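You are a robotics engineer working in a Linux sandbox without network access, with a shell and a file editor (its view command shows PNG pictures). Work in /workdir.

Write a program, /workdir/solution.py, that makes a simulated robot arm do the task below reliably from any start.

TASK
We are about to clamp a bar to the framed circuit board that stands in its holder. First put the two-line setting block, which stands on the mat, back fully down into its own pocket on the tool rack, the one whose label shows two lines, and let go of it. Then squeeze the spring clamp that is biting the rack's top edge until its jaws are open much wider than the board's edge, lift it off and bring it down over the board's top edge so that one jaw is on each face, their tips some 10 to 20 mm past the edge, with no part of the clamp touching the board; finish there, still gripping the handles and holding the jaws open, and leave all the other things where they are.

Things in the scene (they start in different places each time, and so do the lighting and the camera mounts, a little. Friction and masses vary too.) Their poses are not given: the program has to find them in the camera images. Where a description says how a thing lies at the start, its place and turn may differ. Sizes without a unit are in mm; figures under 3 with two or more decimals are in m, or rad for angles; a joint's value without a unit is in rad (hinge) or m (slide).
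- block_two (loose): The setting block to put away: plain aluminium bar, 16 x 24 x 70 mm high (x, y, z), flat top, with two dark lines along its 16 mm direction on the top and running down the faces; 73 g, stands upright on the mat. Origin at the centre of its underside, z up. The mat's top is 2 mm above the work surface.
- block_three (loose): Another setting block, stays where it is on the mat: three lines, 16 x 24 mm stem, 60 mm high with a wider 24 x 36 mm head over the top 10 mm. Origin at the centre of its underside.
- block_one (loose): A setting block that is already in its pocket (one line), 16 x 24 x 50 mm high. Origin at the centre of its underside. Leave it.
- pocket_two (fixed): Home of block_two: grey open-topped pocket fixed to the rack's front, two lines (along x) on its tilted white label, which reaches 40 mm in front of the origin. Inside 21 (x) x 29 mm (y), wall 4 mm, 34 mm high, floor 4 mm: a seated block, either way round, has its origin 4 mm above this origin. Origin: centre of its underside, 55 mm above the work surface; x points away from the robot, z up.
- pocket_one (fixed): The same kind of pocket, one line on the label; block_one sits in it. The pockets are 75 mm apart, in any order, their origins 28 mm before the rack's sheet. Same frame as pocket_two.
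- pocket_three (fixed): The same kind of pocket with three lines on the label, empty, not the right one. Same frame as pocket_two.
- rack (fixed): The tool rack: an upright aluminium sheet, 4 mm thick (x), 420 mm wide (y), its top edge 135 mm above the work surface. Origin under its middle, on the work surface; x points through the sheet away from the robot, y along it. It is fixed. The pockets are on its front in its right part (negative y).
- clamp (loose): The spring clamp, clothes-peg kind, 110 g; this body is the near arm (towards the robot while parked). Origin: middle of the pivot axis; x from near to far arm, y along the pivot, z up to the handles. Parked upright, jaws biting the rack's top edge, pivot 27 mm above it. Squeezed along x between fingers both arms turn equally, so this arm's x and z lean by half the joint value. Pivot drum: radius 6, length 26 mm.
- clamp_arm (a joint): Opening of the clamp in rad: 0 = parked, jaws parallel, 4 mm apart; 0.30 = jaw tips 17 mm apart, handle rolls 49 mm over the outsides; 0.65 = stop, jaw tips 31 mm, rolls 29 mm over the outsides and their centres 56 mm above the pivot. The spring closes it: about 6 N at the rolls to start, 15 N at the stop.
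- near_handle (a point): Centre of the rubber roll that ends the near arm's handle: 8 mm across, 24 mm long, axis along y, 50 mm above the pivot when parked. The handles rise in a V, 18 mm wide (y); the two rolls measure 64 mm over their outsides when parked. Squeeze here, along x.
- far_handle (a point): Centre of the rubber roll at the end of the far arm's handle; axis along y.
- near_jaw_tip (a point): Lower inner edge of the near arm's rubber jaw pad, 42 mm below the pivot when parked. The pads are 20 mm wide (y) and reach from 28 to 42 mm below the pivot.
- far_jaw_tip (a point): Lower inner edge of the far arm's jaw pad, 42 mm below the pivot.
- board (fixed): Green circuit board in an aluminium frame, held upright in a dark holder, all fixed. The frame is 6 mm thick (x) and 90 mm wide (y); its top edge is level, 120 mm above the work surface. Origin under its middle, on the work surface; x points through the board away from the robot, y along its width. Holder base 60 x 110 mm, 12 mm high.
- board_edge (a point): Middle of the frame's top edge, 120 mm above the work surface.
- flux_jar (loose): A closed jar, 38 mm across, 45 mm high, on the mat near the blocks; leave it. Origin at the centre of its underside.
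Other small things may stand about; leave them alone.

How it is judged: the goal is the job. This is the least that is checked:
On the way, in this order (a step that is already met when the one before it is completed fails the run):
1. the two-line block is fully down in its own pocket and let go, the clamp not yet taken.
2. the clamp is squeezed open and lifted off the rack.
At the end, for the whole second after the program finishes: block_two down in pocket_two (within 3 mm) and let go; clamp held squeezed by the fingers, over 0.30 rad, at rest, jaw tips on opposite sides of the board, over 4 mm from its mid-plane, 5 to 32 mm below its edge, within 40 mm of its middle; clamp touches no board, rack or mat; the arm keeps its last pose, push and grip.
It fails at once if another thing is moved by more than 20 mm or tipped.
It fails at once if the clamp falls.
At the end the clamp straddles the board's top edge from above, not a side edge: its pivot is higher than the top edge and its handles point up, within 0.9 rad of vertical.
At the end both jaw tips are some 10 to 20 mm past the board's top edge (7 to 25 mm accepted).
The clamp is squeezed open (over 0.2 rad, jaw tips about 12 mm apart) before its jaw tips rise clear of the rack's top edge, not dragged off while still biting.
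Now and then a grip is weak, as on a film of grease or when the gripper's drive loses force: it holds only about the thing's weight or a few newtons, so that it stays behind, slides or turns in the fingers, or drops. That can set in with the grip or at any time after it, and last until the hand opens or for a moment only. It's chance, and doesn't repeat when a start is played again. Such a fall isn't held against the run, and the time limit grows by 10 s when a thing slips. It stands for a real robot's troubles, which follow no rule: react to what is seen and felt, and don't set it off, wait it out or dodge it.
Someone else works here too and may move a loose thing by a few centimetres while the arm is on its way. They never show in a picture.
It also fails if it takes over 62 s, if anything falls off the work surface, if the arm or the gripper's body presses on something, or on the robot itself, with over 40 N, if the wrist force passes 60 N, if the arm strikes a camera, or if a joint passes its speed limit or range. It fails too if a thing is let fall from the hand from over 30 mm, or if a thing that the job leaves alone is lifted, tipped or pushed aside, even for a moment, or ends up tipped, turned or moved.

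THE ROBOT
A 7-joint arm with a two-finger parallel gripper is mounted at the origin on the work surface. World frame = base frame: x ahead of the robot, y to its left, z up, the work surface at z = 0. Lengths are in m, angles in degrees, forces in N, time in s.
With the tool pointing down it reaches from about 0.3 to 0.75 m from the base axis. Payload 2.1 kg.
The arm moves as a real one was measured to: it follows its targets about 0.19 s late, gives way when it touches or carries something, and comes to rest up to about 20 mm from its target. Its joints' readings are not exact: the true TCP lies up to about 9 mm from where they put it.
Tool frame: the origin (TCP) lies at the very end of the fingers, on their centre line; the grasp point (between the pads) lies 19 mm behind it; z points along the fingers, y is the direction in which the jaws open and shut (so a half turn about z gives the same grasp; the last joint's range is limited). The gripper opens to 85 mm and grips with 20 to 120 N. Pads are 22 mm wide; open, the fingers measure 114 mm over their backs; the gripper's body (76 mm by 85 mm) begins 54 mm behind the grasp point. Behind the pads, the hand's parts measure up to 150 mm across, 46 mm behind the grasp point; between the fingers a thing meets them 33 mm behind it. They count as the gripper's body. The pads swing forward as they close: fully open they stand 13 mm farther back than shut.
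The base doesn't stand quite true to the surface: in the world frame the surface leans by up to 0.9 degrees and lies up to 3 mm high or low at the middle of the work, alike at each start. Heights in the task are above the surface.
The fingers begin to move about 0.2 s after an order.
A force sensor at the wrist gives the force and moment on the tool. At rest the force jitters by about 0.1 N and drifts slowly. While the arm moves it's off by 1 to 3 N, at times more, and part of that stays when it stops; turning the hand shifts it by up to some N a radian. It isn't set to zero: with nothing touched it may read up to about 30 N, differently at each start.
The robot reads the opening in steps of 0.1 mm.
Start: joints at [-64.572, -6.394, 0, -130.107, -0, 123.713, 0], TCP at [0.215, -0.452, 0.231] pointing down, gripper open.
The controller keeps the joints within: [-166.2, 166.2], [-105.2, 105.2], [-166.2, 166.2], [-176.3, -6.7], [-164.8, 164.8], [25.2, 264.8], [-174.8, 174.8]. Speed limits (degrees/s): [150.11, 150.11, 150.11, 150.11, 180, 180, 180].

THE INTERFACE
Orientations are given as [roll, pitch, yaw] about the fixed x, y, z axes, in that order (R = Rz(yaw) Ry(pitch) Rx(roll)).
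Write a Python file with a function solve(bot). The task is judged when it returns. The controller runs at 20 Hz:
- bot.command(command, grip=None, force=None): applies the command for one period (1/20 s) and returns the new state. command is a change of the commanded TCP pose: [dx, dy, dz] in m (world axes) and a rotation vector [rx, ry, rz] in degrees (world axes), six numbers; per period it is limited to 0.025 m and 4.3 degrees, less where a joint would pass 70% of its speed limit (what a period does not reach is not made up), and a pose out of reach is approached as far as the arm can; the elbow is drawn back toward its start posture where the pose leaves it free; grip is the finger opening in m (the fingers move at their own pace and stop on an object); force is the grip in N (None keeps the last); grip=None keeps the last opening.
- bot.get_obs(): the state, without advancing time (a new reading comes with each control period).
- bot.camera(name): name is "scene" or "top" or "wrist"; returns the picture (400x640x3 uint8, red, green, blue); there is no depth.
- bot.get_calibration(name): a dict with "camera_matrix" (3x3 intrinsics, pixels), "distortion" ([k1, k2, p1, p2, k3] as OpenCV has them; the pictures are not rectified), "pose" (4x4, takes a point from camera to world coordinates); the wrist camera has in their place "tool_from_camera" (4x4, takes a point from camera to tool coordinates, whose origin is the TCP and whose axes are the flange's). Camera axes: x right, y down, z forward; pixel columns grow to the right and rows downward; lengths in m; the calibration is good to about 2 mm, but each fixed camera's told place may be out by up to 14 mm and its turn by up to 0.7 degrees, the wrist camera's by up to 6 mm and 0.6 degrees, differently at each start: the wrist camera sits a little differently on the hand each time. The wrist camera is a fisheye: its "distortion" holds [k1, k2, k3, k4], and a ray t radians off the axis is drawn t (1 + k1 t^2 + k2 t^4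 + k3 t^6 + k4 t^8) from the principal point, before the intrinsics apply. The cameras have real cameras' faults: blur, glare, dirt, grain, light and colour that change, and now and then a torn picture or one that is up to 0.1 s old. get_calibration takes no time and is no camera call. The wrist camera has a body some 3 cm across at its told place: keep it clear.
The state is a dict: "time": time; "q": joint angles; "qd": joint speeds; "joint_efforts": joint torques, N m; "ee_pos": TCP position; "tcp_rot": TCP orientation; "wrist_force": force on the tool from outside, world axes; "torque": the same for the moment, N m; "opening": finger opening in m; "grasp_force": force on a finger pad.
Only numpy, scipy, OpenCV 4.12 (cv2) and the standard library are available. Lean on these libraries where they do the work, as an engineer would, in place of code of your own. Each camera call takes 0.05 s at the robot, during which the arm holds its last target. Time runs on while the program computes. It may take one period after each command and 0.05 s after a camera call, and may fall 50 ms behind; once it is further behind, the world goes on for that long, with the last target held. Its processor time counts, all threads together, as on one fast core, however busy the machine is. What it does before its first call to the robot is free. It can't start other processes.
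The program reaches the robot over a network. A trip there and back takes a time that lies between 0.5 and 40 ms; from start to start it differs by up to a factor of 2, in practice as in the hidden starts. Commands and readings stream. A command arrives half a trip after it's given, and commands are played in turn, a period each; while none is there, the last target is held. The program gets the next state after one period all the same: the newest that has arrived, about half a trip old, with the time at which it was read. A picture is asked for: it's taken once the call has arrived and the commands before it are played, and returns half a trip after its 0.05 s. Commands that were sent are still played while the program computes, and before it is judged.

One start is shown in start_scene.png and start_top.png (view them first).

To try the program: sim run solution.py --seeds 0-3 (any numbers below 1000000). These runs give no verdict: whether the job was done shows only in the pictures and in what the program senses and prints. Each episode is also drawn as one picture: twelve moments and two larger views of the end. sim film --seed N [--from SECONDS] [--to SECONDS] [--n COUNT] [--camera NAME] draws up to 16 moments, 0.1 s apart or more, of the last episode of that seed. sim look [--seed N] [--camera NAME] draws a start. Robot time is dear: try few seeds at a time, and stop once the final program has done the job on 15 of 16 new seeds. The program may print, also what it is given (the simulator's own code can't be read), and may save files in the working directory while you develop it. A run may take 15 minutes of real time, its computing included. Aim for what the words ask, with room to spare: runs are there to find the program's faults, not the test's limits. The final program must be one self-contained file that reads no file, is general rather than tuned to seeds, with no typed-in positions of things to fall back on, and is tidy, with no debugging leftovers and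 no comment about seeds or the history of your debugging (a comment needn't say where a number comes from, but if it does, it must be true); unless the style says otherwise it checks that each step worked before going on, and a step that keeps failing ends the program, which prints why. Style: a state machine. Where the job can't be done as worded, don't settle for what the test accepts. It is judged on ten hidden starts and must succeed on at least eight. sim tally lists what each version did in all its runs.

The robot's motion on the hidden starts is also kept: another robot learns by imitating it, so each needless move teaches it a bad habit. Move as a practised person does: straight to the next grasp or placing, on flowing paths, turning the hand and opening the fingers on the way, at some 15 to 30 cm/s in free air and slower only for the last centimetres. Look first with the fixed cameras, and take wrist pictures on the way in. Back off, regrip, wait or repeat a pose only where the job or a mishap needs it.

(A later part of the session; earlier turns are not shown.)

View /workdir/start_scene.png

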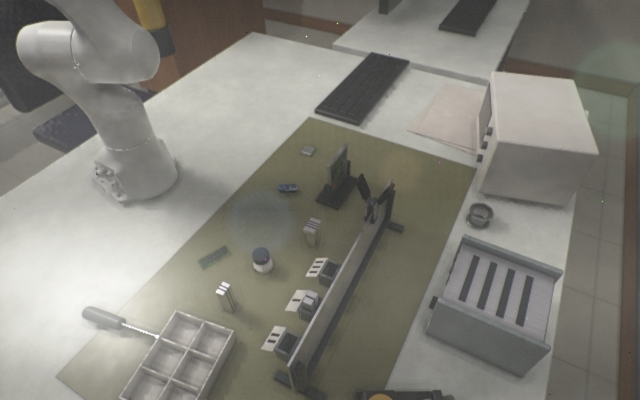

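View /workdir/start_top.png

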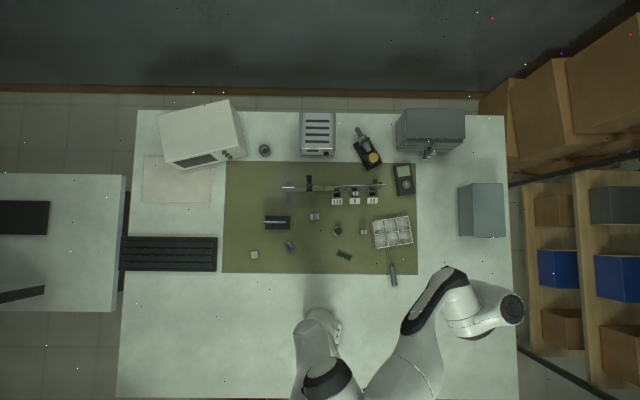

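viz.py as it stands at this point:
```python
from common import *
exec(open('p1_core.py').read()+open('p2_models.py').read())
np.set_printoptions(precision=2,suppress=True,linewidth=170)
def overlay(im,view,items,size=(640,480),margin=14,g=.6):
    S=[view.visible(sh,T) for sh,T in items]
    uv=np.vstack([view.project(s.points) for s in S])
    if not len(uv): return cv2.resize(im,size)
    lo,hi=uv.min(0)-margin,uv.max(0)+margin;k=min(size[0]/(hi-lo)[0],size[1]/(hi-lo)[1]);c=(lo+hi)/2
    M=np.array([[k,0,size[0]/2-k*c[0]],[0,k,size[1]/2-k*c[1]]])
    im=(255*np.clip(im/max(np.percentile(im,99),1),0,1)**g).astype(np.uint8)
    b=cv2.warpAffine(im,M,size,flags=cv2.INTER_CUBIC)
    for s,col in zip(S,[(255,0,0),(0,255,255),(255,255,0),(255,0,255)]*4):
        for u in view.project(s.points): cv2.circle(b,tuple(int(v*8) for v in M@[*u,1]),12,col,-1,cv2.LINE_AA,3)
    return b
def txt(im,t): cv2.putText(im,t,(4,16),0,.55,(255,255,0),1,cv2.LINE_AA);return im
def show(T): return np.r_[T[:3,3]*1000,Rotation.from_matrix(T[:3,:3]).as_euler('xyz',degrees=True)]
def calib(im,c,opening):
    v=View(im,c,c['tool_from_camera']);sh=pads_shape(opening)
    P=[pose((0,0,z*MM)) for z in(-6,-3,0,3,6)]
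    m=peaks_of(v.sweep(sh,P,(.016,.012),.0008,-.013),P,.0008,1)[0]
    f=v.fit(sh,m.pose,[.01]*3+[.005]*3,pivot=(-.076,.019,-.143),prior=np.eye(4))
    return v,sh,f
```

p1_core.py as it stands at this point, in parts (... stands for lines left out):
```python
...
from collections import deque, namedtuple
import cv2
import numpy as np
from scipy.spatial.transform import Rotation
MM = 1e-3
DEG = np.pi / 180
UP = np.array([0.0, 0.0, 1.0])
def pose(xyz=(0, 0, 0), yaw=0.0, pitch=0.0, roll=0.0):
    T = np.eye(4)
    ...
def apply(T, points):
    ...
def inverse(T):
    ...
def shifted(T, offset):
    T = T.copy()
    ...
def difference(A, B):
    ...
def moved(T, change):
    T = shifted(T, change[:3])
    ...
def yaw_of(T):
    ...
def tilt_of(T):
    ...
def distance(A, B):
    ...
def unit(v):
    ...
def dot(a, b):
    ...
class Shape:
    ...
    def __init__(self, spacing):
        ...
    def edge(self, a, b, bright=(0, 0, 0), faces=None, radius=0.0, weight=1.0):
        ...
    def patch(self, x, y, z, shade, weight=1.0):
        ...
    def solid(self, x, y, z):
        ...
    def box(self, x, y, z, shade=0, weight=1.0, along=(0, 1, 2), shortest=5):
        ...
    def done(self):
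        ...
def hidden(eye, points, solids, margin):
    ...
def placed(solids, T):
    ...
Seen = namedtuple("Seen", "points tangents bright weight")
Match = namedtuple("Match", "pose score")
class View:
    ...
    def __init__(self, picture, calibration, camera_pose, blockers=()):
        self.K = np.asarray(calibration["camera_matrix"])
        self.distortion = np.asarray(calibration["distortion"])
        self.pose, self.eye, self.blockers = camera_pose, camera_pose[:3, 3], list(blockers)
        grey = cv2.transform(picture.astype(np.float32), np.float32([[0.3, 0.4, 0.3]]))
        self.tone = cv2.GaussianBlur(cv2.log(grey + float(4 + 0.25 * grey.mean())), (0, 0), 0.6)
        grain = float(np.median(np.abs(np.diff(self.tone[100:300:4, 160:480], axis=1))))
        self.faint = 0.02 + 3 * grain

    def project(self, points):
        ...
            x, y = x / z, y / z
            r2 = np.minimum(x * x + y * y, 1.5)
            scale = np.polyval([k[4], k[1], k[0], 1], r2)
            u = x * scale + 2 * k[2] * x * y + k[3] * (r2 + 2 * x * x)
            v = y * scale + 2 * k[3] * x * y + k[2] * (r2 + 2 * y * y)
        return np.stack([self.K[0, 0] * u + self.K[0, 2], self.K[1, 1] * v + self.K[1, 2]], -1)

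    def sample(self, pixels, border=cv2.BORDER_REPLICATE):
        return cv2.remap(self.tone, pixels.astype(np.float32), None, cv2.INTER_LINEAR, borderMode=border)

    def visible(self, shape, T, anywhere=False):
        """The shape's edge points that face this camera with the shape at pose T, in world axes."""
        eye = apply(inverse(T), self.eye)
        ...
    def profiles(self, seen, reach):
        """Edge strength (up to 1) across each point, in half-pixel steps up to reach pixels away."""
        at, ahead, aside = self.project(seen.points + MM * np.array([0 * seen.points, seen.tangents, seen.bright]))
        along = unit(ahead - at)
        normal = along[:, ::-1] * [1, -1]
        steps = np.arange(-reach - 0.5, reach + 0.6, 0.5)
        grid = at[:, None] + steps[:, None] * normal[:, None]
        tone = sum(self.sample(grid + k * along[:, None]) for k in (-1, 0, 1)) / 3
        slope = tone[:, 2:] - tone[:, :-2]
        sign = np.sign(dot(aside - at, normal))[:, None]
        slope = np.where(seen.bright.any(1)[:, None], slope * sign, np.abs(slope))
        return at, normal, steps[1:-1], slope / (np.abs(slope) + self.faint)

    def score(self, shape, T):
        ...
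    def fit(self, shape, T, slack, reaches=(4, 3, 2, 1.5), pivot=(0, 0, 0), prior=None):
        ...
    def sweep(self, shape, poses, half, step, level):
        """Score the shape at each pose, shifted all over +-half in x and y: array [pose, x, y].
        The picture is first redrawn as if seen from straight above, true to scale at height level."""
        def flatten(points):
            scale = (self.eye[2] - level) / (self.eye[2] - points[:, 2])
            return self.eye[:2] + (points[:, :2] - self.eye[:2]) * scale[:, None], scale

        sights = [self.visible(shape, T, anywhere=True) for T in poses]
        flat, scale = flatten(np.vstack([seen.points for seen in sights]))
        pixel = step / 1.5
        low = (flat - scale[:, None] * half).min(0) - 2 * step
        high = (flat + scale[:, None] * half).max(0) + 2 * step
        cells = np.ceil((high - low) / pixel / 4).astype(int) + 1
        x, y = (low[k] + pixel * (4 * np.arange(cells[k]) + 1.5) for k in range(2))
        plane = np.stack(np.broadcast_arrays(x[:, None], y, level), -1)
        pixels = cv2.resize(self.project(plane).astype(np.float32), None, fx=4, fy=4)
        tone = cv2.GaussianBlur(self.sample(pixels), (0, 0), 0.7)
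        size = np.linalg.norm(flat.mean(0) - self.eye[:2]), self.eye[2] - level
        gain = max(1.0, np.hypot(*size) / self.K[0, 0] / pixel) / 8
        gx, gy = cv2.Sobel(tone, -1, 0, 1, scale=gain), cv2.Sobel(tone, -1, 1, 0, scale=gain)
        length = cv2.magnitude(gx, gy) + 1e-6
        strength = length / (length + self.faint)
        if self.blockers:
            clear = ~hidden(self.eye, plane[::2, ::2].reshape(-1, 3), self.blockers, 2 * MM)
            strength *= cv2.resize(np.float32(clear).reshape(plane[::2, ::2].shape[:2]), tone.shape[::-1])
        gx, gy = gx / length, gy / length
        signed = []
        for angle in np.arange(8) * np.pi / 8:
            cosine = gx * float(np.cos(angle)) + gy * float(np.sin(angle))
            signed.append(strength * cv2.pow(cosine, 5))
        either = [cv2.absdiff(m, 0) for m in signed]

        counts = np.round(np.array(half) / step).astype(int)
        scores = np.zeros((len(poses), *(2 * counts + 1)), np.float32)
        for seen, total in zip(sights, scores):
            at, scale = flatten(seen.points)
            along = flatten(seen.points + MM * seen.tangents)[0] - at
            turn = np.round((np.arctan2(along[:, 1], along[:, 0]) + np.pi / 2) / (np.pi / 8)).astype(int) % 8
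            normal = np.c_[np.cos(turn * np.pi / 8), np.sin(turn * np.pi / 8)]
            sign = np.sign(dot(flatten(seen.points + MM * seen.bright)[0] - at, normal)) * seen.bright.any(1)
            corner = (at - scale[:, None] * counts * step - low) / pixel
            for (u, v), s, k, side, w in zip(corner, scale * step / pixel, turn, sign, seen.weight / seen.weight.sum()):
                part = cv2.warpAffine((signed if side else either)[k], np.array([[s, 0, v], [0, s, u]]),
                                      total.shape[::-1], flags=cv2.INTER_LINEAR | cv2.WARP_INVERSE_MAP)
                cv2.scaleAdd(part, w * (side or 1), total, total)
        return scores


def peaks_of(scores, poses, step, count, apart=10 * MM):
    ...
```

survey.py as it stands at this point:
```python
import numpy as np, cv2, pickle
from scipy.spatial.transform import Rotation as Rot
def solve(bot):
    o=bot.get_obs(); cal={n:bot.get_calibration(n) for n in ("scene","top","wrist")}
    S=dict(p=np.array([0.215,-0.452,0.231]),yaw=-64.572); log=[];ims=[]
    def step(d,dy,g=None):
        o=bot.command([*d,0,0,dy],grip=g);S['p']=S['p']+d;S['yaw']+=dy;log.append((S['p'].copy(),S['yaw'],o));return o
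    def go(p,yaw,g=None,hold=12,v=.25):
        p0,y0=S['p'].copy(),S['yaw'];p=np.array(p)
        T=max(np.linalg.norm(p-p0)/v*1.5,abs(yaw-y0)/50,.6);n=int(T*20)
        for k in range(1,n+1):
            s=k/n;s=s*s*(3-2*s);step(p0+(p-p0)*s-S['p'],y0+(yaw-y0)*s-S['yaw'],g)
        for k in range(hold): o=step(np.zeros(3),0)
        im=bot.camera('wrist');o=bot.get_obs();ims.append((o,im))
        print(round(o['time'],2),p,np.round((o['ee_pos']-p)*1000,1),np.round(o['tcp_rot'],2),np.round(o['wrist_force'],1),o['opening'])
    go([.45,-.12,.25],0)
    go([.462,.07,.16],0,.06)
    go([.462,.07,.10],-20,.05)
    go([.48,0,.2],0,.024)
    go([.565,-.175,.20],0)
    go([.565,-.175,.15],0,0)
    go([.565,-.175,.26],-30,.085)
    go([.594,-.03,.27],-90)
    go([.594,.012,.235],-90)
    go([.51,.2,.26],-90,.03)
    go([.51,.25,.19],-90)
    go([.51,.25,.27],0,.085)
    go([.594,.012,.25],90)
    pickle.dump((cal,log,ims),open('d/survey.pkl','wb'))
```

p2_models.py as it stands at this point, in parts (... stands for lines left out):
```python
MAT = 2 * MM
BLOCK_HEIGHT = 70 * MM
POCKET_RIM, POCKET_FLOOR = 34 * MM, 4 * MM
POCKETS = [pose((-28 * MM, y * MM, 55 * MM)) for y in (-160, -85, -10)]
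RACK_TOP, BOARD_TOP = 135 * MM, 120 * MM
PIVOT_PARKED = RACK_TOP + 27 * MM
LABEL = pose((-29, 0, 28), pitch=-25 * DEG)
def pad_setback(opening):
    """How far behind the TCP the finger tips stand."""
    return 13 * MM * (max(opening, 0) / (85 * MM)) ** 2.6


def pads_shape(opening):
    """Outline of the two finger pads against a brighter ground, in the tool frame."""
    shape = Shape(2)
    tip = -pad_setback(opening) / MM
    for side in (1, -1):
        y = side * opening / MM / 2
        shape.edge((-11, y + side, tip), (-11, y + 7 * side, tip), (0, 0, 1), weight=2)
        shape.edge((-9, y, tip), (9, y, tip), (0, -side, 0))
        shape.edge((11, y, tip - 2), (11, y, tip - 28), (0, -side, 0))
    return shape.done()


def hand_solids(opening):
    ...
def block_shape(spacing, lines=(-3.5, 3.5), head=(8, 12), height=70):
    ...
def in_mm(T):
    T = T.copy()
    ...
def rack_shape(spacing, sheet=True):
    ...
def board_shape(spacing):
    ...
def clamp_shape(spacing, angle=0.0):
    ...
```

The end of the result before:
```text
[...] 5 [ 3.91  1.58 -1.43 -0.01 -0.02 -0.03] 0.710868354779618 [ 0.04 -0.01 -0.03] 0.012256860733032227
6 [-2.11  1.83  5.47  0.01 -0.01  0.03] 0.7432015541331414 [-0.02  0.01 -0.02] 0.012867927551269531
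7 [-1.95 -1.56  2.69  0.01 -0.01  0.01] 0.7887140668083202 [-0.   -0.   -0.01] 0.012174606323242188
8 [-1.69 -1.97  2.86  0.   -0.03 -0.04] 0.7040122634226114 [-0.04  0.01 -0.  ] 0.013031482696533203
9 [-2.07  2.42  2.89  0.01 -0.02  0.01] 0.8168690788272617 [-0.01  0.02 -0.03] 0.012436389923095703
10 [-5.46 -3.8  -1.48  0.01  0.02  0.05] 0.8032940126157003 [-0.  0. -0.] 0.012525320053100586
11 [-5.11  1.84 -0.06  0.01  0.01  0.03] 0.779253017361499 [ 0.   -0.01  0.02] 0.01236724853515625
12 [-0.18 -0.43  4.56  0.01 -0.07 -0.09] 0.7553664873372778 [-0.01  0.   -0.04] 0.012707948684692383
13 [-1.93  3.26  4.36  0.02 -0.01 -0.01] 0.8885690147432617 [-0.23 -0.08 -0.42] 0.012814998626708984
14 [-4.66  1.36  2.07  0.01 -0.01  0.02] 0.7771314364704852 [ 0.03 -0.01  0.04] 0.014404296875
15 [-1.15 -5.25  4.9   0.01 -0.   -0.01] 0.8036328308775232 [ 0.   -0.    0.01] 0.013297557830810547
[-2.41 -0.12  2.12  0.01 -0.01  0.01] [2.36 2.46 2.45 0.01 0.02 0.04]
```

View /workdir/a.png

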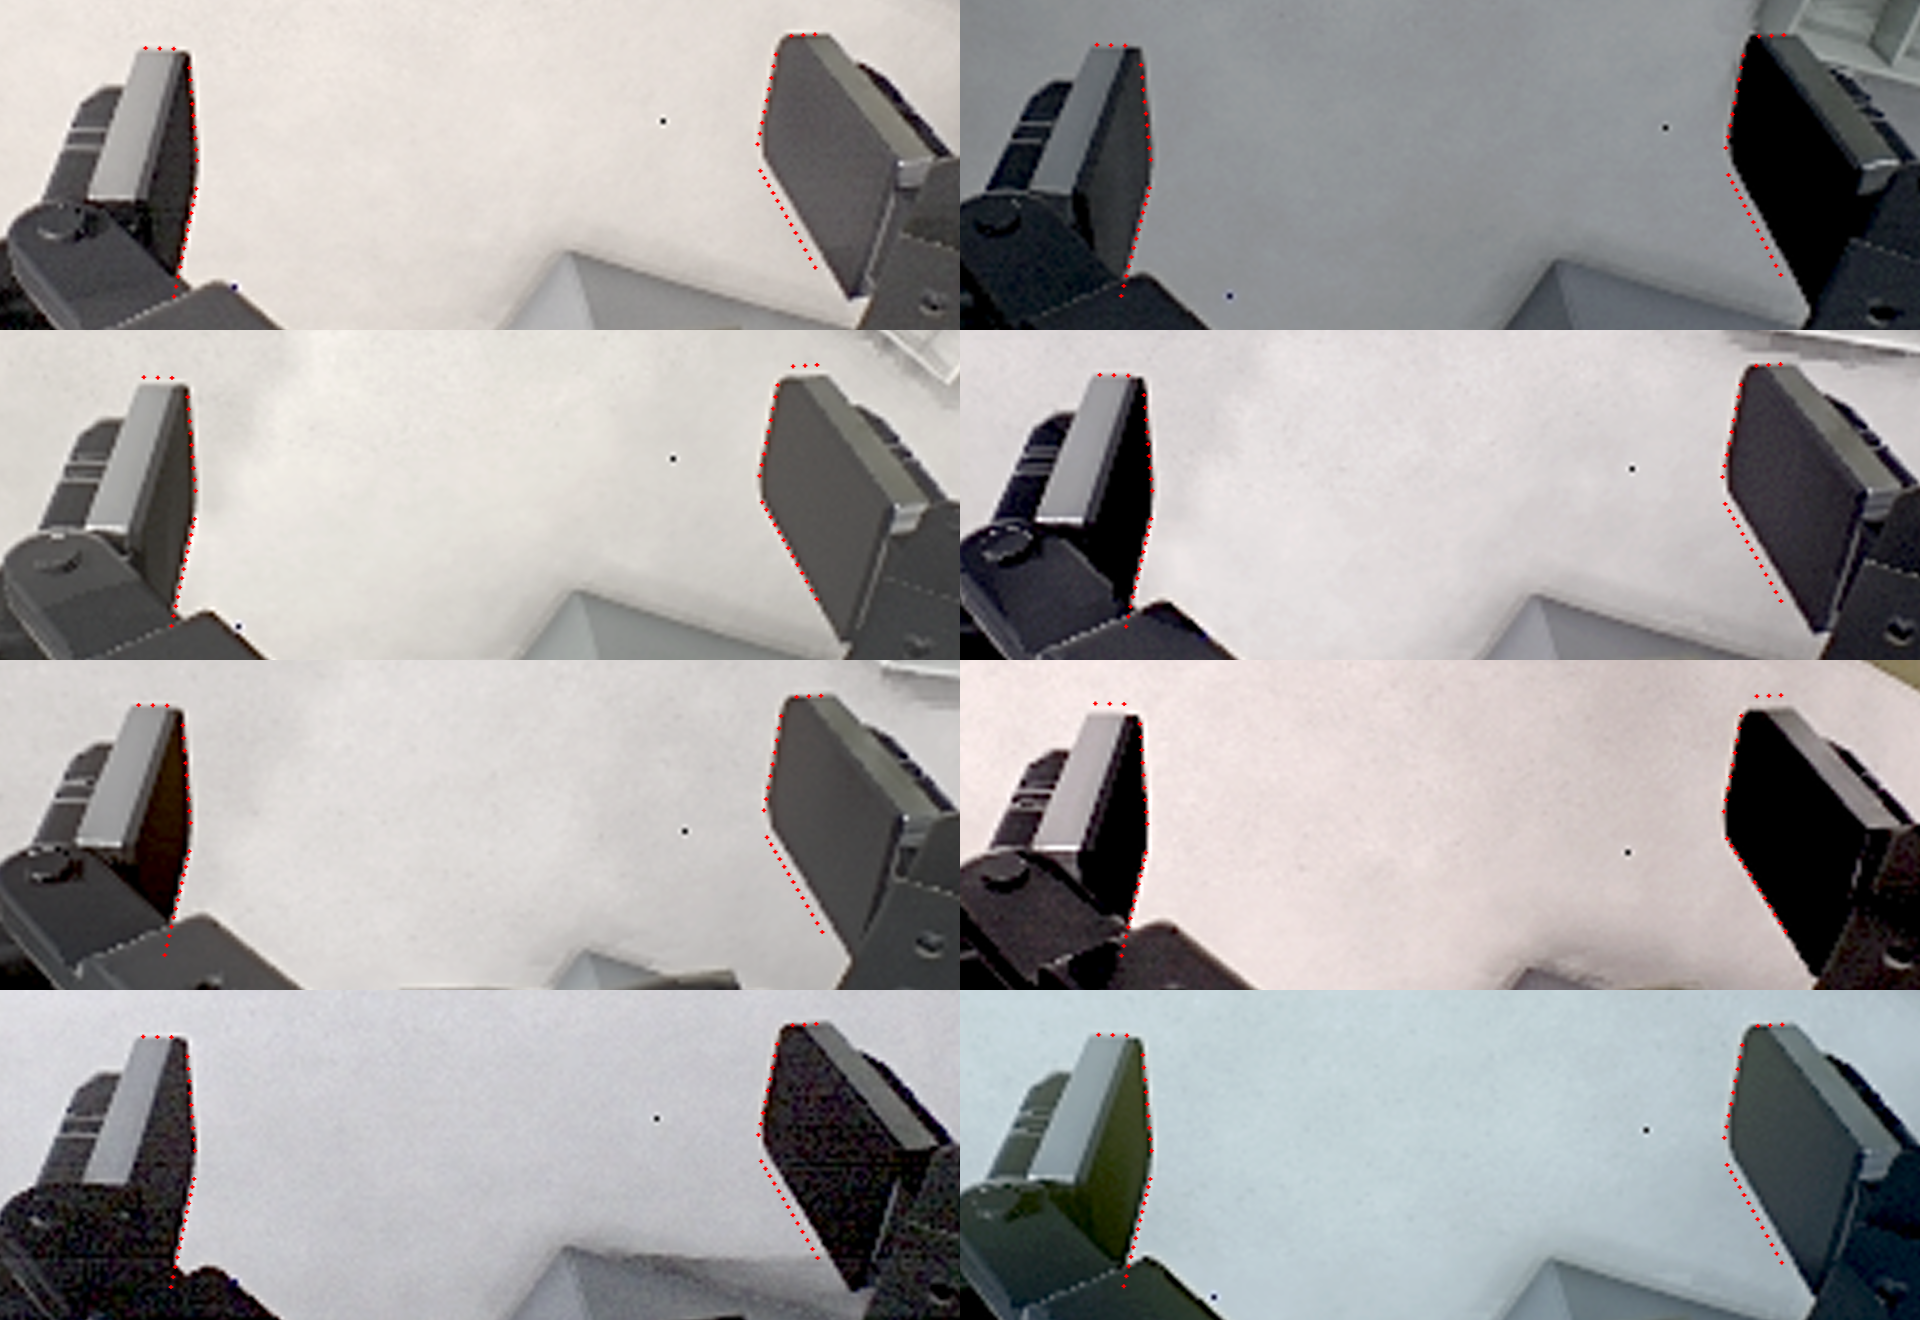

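```bash
cd /workdir; python3 - <<'E'
s=open('p1_core.py').read()
s=s.replace("cv2.GaussianBlur(cv2.log(grey + float(4 + 0.25 * grey.mean())), (0, 0), 0.6)","cv2.GaussianBlur(grey + float(4 + 0.25 * grey.mean()), (0, 0), 0.6)")
s=s.replace("np.diff(self.tone[100:300:4, 160:480], axis=1)","np.diff(np.log(self.tone[100:300:4, 160:480]), axis=1)")
s=s.replace("slope = tone[:, 2:] - tone[:, :-2]","slope = (tone[:, 2:] - tone[:, :-2]) / tone.mean(1, keepdims=True)")
s=s.replace("cv2.GaussianBlur(self.sample(pixels), (0, 0), 0.7)","cv2.GaussianBlur(cv2.log(self.sample(pixels)), (0, 0), 0.7)")
s=s.replace("def sample(self, pixels, border=cv2.BORDER_REPLICATE)","def sample(self, pixels)").replace("borderMode=border","borderMode=cv2.BORDER_REPLICATE")
open('p1_core.py','w').write(s)
E
cat >> viz.py <<'E'
def resid(v,sh,T,reach=2):
    seen=v.visible(sh,T);at,n,steps,st=v.profiles(seen,reach)
    inner=st[:,1:-1];pk=inner*(inner>=st[:,:-2])*(inner>=st[:,2:]);b=(pk*np.exp(-.5*(steps[1:-1]/reach)**2)).argmax(1);r=np.arange(len(b))
    lo,top,hi=(st[r,b+k] for k in range(3));off=steps[b+1]+.25*np.clip((hi-lo)/(2*top-lo-hi+1e-6),-1,1)
    return seen,at,n,off,np.maximum(pk[r,b],0)
def cost(v,sh,T):
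    seen,at,n,off,w=resid(v,sh,T);return -np.average(w*np.exp(-off**2/2/.6**2),weights=seen.weight)
E
cat > t2.py <<'E'
from viz import *
D=[load(s) for s in range(16)]
def mk(h,tip=-13):
    shape=Shape(2)
    for side in (1,-1):
        y=side*42.69
        shape.edge((-h, y + 2*side, tip), (-h, y + 6.5 * side, tip), (0, 0, 1), weight=3)
        shape.edge((-7, y, tip), (7, y, tip), (0, -side, 0))
        shape.edge((h, y, tip - 3), (h, y, tip - 25), (0, -side, 0))
    return shape.done()
V=[calib(i['wrist'][1],c['wrist'],o['opening']) for o,c,i in D]
for h in (9,9.5,10,10.5,11):
    sh=mk(h);F=[v.fit(sh,f.pose,[.01]*3+[.005]*3,pivot=(-.076,.019,-.143),prior=np.eye(4)) for v,_,f in V]
    A=np.array([show(inverse(f.pose)@v[0].pose)-show(v[0].pose) for f,v in zip(F,V)])
    print(h,np.mean([cost(v[0],sh,f.pose) for v,f in zip(V,F)]),A.mean(0),np.linalg.norm(A[:,:3]-A.mean(0)[:3],axis=1))
cal,log,ims=pickle.load(open('d/survey.pkl','rb'))
o,c,i=D[3];C=inverse(V[3][2].pose)@c['wrist']['tool_from_camera']
def wv(k):
    o,im=ims[k];T=toolT(o);return View(im,cal['wrist'],T@C,placed(hand_solids(o['opening']),T))
L=[]
def sf(k,sh,c,half,yaws,level,slack,step=.002):
    v=wv(k);P=[pose(c,y*DEG) for y in yaws]
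    m=peaks_of(v.sweep(sh,P,half,step,level),P,step,1)[0];f=v.fit(sh,m.pose,slack)
    print(k,show(m.pose),round(m.score,2),show(f.pose),round(f.score,2));L.append(overlay(ims[k][1],v,[(sh,f.pose)]))
sl=[.01,.01,.01,.01,.01,.1]
sf(2,block_shape(3),(.46,.07,.002),(.05,.05),range(-90,90,10),.072,sl)
sf(1,block_shape(3),(.46,.07,.002),(.05,.05),range(-90,90,10),.072,sl)
for k in (4,6): sf(k,rack_shape(4),(.594,-.087,0),(.02,.02),range(-4,5),.085,sl)
for k in (2,9,10): sf(k,board_shape(4),(.51,.25,0),(.03,.03),range(-20,20,3),.12,sl)
for k in (8,5): sf(k,clamp_shape(3),(.594,.012,.162),(.02,.02),[0],.2,sl)
save('a.png',tile(L,3))
E
python3 t2.py
```

View /workdir/a.png

```text
9 -0.6579771848738527 [-1.55  0.25  1.33 -0.    0.01 -0.01] [3.35 4.5  3.72 2.4  5.83 6.14 3.87 1.69 2.23 2.95 6.05 4.6  3.79 4.03 2.29 6.11]
9.5 -0.8249127538462534 [-2.06  0.08  1.32 -0.01 -0.01 -0.02] [3.2  4.14 3.93 2.17 5.86 6.13 4.11 1.82 2.21 2.78 5.8  4.75 3.69 3.75 2.35 6.26]
10 -0.8914186022212117 [-2.    0.08  1.9   0.01  0.01  0.01] [3.24 4.11 4.   2.2  5.84 6.23 4.19 1.88 2.18 2.75 5.74 4.76 3.74 3.71 2.39 6.25]
10.5 -0.7370894669229422 [-2.25 -0.04  2.1   0.01  0.01  0.03] [3.31 4.22 3.64 2.09 5.91 6.56 3.94 1.8  2.2  2.85 5.78 4.42 3.54 4.03 2.45 6.22]
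11 -0.6329742413340587 [-2.61 -0.12  2.11  0.01 -0.    0.02] [3.33 4.36 4.01 1.96 5.76 7.18 3.99 1.96 1.97 2.7  5.86 4.03 3.52 3.76 2.6  6.08]
2 [448.  94.   2.   0.   0. -10.] 0.45 [449.63  94.53  -3.74  -0.13  -0.05 -10.86] 0.76
1 [448.  92.   2.   0.   0. -10.] 0.44 [449.71  92.89  -3.99   0.01  -0.01 -10.73] 0.72
4 [592. -93.   0.   0.   0.   1.] 0.59 [589.14 -91.72   3.93  -0.03   0.16   1.59] 0.74
6 [590. -95.   0.   0.   0.   1.] 0.56 [589.28 -93.85   3.07   0.     0.37   1.27] 0.77
2 [508. 260.   0.   0.   0. -11.] 0.49 [509.1  261.39  -1.26  -0.01   0.1   -7.85] 0.55
9 [514. 258.   0.   0.   0.  -8.] 0.59 [516.04 257.85  -3.38  -0.24  -1.14  -8.53] 0.83
10 [514. 262.   0.   0.   0.  -8.] 0.51 [517.62 262.62  -5.96   0.1   -1.26  -8.31] 0.82
8 [596.  14. 162.   0.   0.   0.] 0.43 [594.87  14.13 162.66   0.01  -0.1    1.04] 0.57
5 [586.  10. 162.   0.   0.   0.] 0.47 [589.29  14.4  159.67  -0.08  -0.2    3.25] 0.68
```

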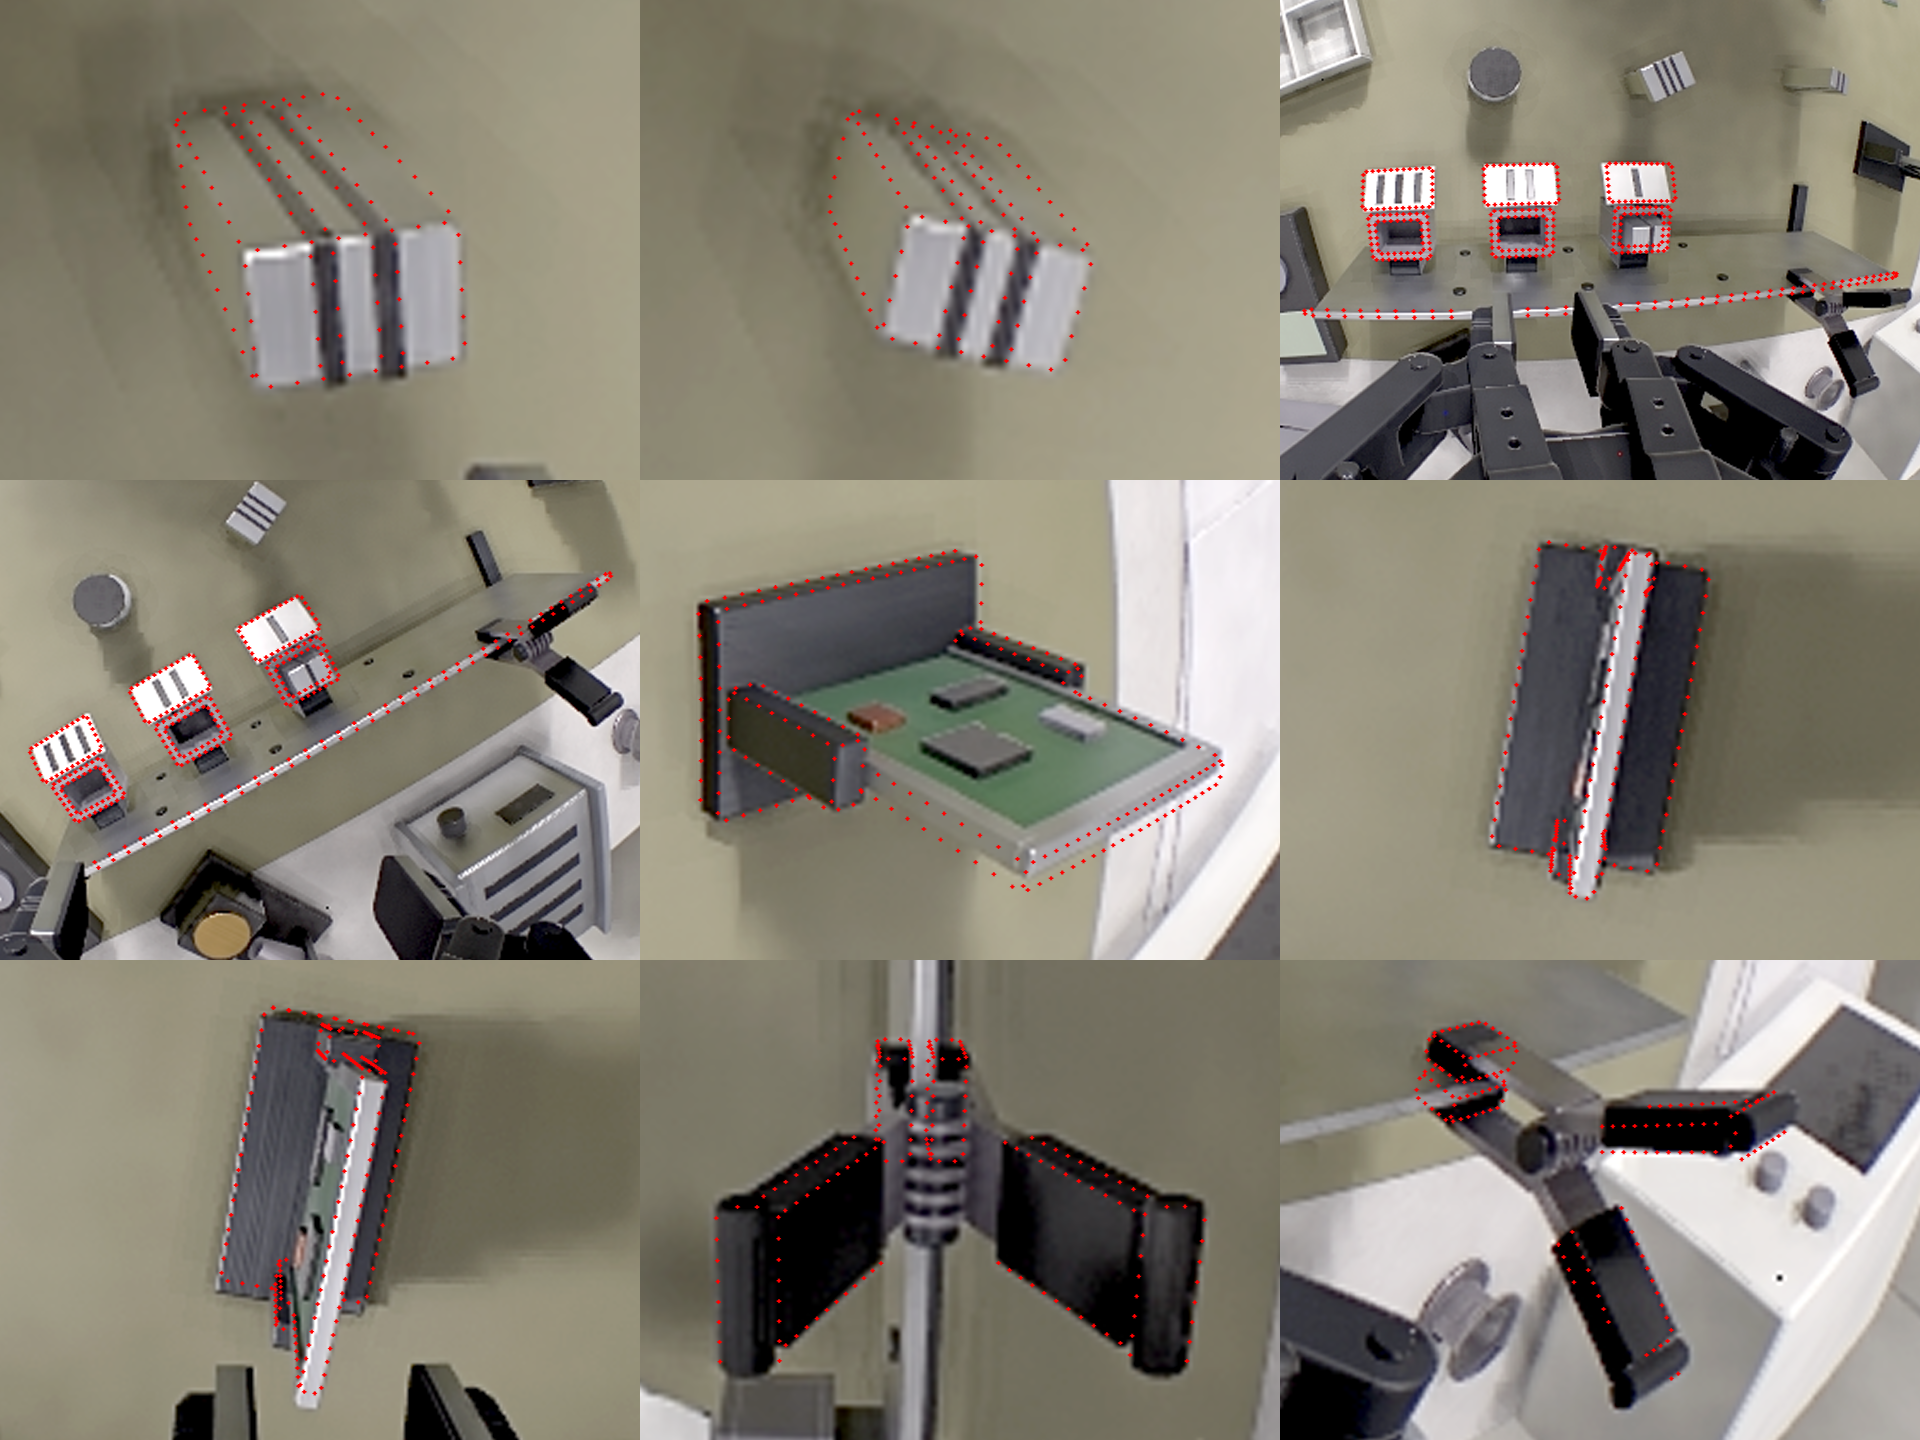

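```bash
cd /workdir; python3 - <<'E'
s=open('p2_models.py').read()
a=s.index('        shape.edge((-11, y + side');b=s.index('    return shape.done()',a)
s=s[:a]+'''        shape.edge((-10, y + 2 * side, tip), (-10, y + 6.5 * side, tip), (0, 0, 1), weight=3)
        shape.edge((-7, y, tip), (7, y, tip), (0, -side, 0))
        shape.edge((10, y, tip - 3), (10, y, tip - 25), (0, -side, 0))
'''+s[b:]
s=s.replace("return 13 * MM * (max(opening, 0) / (85 * MM)) ** 2.6","link, spread = 57 * MM, max(opening / 2 - 6.5 * MM, 0)\n    return link - np.sqrt(link ** 2 - spread ** 2)")
open('p2_models.py','w').write(s)
E
cat > t3.py <<'E'
from viz import *
from scipy.optimize import minimize,least_squares
cal,log,ims=pickle.load(open('d/survey.pkl','rb'))
o,c,i=load(3);f=calib(i['wrist'][1],c['wrist'],o['opening'])[2];C=inverse(f.pose)@c['wrist']['tool_from_camera']
print(show(f.pose))
for k in (1,2,3,4,9,10,8):
    o,im=ims[k];v=View(im,cal['wrist'],C);print(k,o['opening'],show(v.fit(pads_shape(o['opening']),np.eye(4),[1e-5,.002,.005,0,0,0]).pose))
def wv(k):
    o,im=ims[k];T=toolT(o);return View(im,cal['wrist'],T@C,placed(hand_solids(o['opening']),T))
def geo(mk,p0,ks,T0,half,level,sig):
    V=[wv(k) for k in ks];p=np.array(p0,float);sl=[.02]*3+[.04,.04,.1];sh=mk(p)
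    T=[v.fit(sh,peaks_of(v.sweep(sh,[T0],half,.002,level),[T0],.002,1)[0].pose,sl).pose for v in V]
    for it in range(12):
        sh=mk(p);reach=3 if it<4 else 2;obs=[]
        for v,t in zip(V,T):
            seen,at,n,off,w=resid(v,sh,t,reach)
            loc=apply(inverse(t),seen.points);idx=np.linalg.norm(loc[:,None]-sh.points,axis=2)+.01*(1-np.abs((seen.tangents@t[:3,:3])@sh.tangents.T));idx=idx.argmin(1)
            obs.append((idx,loc-sh.points[idx],at+n*off[:,None],n,w*np.sqrt(seen.weight)))
        def r(x):
            P=mk(x[:len(p)]).points
            return np.concatenate([dot(v.project(apply(t@moved(np.eye(4),d*[MM,MM,MM,.01,.01,.01]),P[i]+e))-u,n)*w for v,t,d,(i,e,u,n,w) in zip(V,T,x[len(p):].reshape(-1,6),obs)]+[(x[:len(p)]-p0)/sig*.3])
        x=least_squares(r,np.r_[p,np.zeros(6*len(V))],loss='cauchy',f_scale=.5,max_nfev=6,diff_step=None).x
        T=[t@moved(np.eye(4),d*[MM,MM,MM,.01,.01,.01]) for t,d in zip(T,x[len(p):].reshape(-1,6))];p=x[:len(p)]
    print(p)
    for k,v,t in zip(ks,V,T): print(k,show(t),cost(v,mk(p),t))
    return [overlay(ims[k][1],v,[(mk(p),t)]) for k,v,t in zip(ks,V,T)]
class S2(Shape):
    def edge(self,a,b,*x,**k):
        self.spacing=np.linalg.norm(np.subtract(a,b))/self.n;Shape.edge(self,a,b,*x,**k)
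def rack(p):
    y0,px,lx,lz,lp,hx,hy,ll,lw,ls,lo=p;s=S2(1);s.n=6
    for j,nl in enumerate((3,2,1)):
        s.frame=pose((px,y0+75*(j-1),55))
        if nl>1:
            s.patch((-14.5,14.5),(-18.5,18.5),34,0);s.patch((-10.5,10.5),(-14.5,14.5),34,-1)
            s.box((-14.5,14.5),(-18.5,18.5),(0,34),along=(2,))
        s.frame=s.frame@pose((lx,0,lz),pitch=lp*DEG);s.patch((-hx,hx),(-hy,hy),0,1)
        for q in range(nl): y=(q-(nl-1)/2)*ls;s.patch((lo-ll,lo+ll),(y-lw,y+lw),.3,-1)
    s.frame=np.eye(4);s.n=30;s.edge((-2,-210,135),(-2,210,135));s.edge((2,-210,135),(2,210,135));s.n=4
    for y in(-210,210): s.edge((-2,y,70),(-2,y,135))
    s.solid((-2,2),(-210,210),(0,135));return s.done()
L=geo(rack,[-85,-28,-29,28,-25,12,22,8,2,12,0],[4,5,6,12,3,1],pose((.589,-.092,0),1.4*DEG),(.012,.012),.085,5)
def board(p):
    z0,z1,px,y0,y1,h=p;s=S2(1);s.n=10
    s.box((-3,3),(-45,45),(65,120),along=(1,2));s.n=2
    for y in(-45,45): s.edge((-3,y,120),(3,y,120))
    s.n=10;s.solid((-3,3),(-45,45),(0,120));s.box((-30,30),(-55,55),(z0,z1),-1,along=(0,1));s.n=4
    for d in(1,-1): s.box((-px,px),(d*y0,d*y1),(z1,h),-1)
    return s.done()
L+=geo(board,[2,12,8,42,52,60],[2,1,9,10,11,3],pose((.513,.26,-.003),-8.3*DEG),(.012,.012),.1,5)
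def blk(p):
    s=S2(1);s.n=6;s.patch((-8,8),(-12,12),70,0);s.solid((-8,8),(-12,12),(0,70))
    for a in(1,-1):
        for b in (1,-1):
            y=a*p[0]+b*p[1];s.edge((-8,y,70),(8,y,70),(0,b,0));s.edge((-8,y,p[2]),(-8,y,70),(0,b,0))
    return s.done()
L+=geo(blk,[3.5,1.25,2],[2,1,7,8],pose((.449,.094,0),-11*DEG),(.012,.012),.07,5)
save('a.png',tile(L,4))
E
python3 t3.py
```

View /workdir/a.png

```text
[ 0.6  -0.45 -3.55 -0.02  0.01  0.03]
1 0.059972 [-0.    0.01  0.18  0.    0.    0.  ]
2 0.049996 [0.   0.03 0.25 0.   0.   0.  ]
3 0.024012 [0.   0.04 0.05 0.   0.   0.  ]
4 0.024012 [0.   0.04 0.23 0.   0.   0.  ]
9 0.030044 [ 0.   -0.23  1.03  0.    0.    0.  ]
10 0.030044 [ 0.   -0.32  0.68  0.    0.    0.  ]
8 0.085028 [0.   0.   0.03 0.   0.   0.  ]
[-89.88 -30.1  -28.01  23.19 -33.5   14.    22.08   9.97   2.51  12.    -0.01]
4 [594.98 -89.2   -0.09  -1.34  -0.83   1.21] -0.8033094363929398
5 [594.54 -88.14  -0.09  -1.29  -0.71   1.25] -0.7968622861322648
6 [594.85 -91.68  -0.22  -1.37  -0.94   0.98] -0.8001371808750459
12 [600.87 -89.44   3.6   -0.67  -1.36   1.04] -0.818014852561469
3 [599.25 -86.75   4.53  -1.1   -1.53   1.19] -0.8272545879235161
1 [600.63 -85.3    5.23  -1.1   -1.42   1.23] -0.7946854284637105
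[ 2.24 12.02  7.82 43.22 52.65 62.23]
2 [510.86 261.42  -2.84  -0.65  -0.98  -7.98] -0.699468655013756
1 [512.12 259.21  -3.32  -0.93  -0.96  -8.22] -0.6630687121774731
9 [517.41 257.04  -9.28  -1.59  -1.57  -8.56] -0.6119213646809176
10 [517.32 261.93  -3.85   1.25   1.59  -8.26] -0.4701719211088539
11 [517.67 255.22   2.02  -0.74  -1.75  -8.5 ] -0.5721444320138356
3 [511.61 257.8   -5.63  -0.82  -1.25  -8.36] -0.6853426053929059
[3.41 1.5  2.  ]
2 [453.53  93.36  -6.67  -0.67  -1.71 -11.57] -0.8302952229758799
1 [456.65  94.49 -10.86   0.99  -3.03 -11.75] -0.8238532511714847
7 [443.76  89.01 -12.35   0.42  -0.24 -11.89] -0.8768770702361112
8 [447.66  87.77 -10.84   0.66  -3.   -11.84] -0.8790299847861768
```

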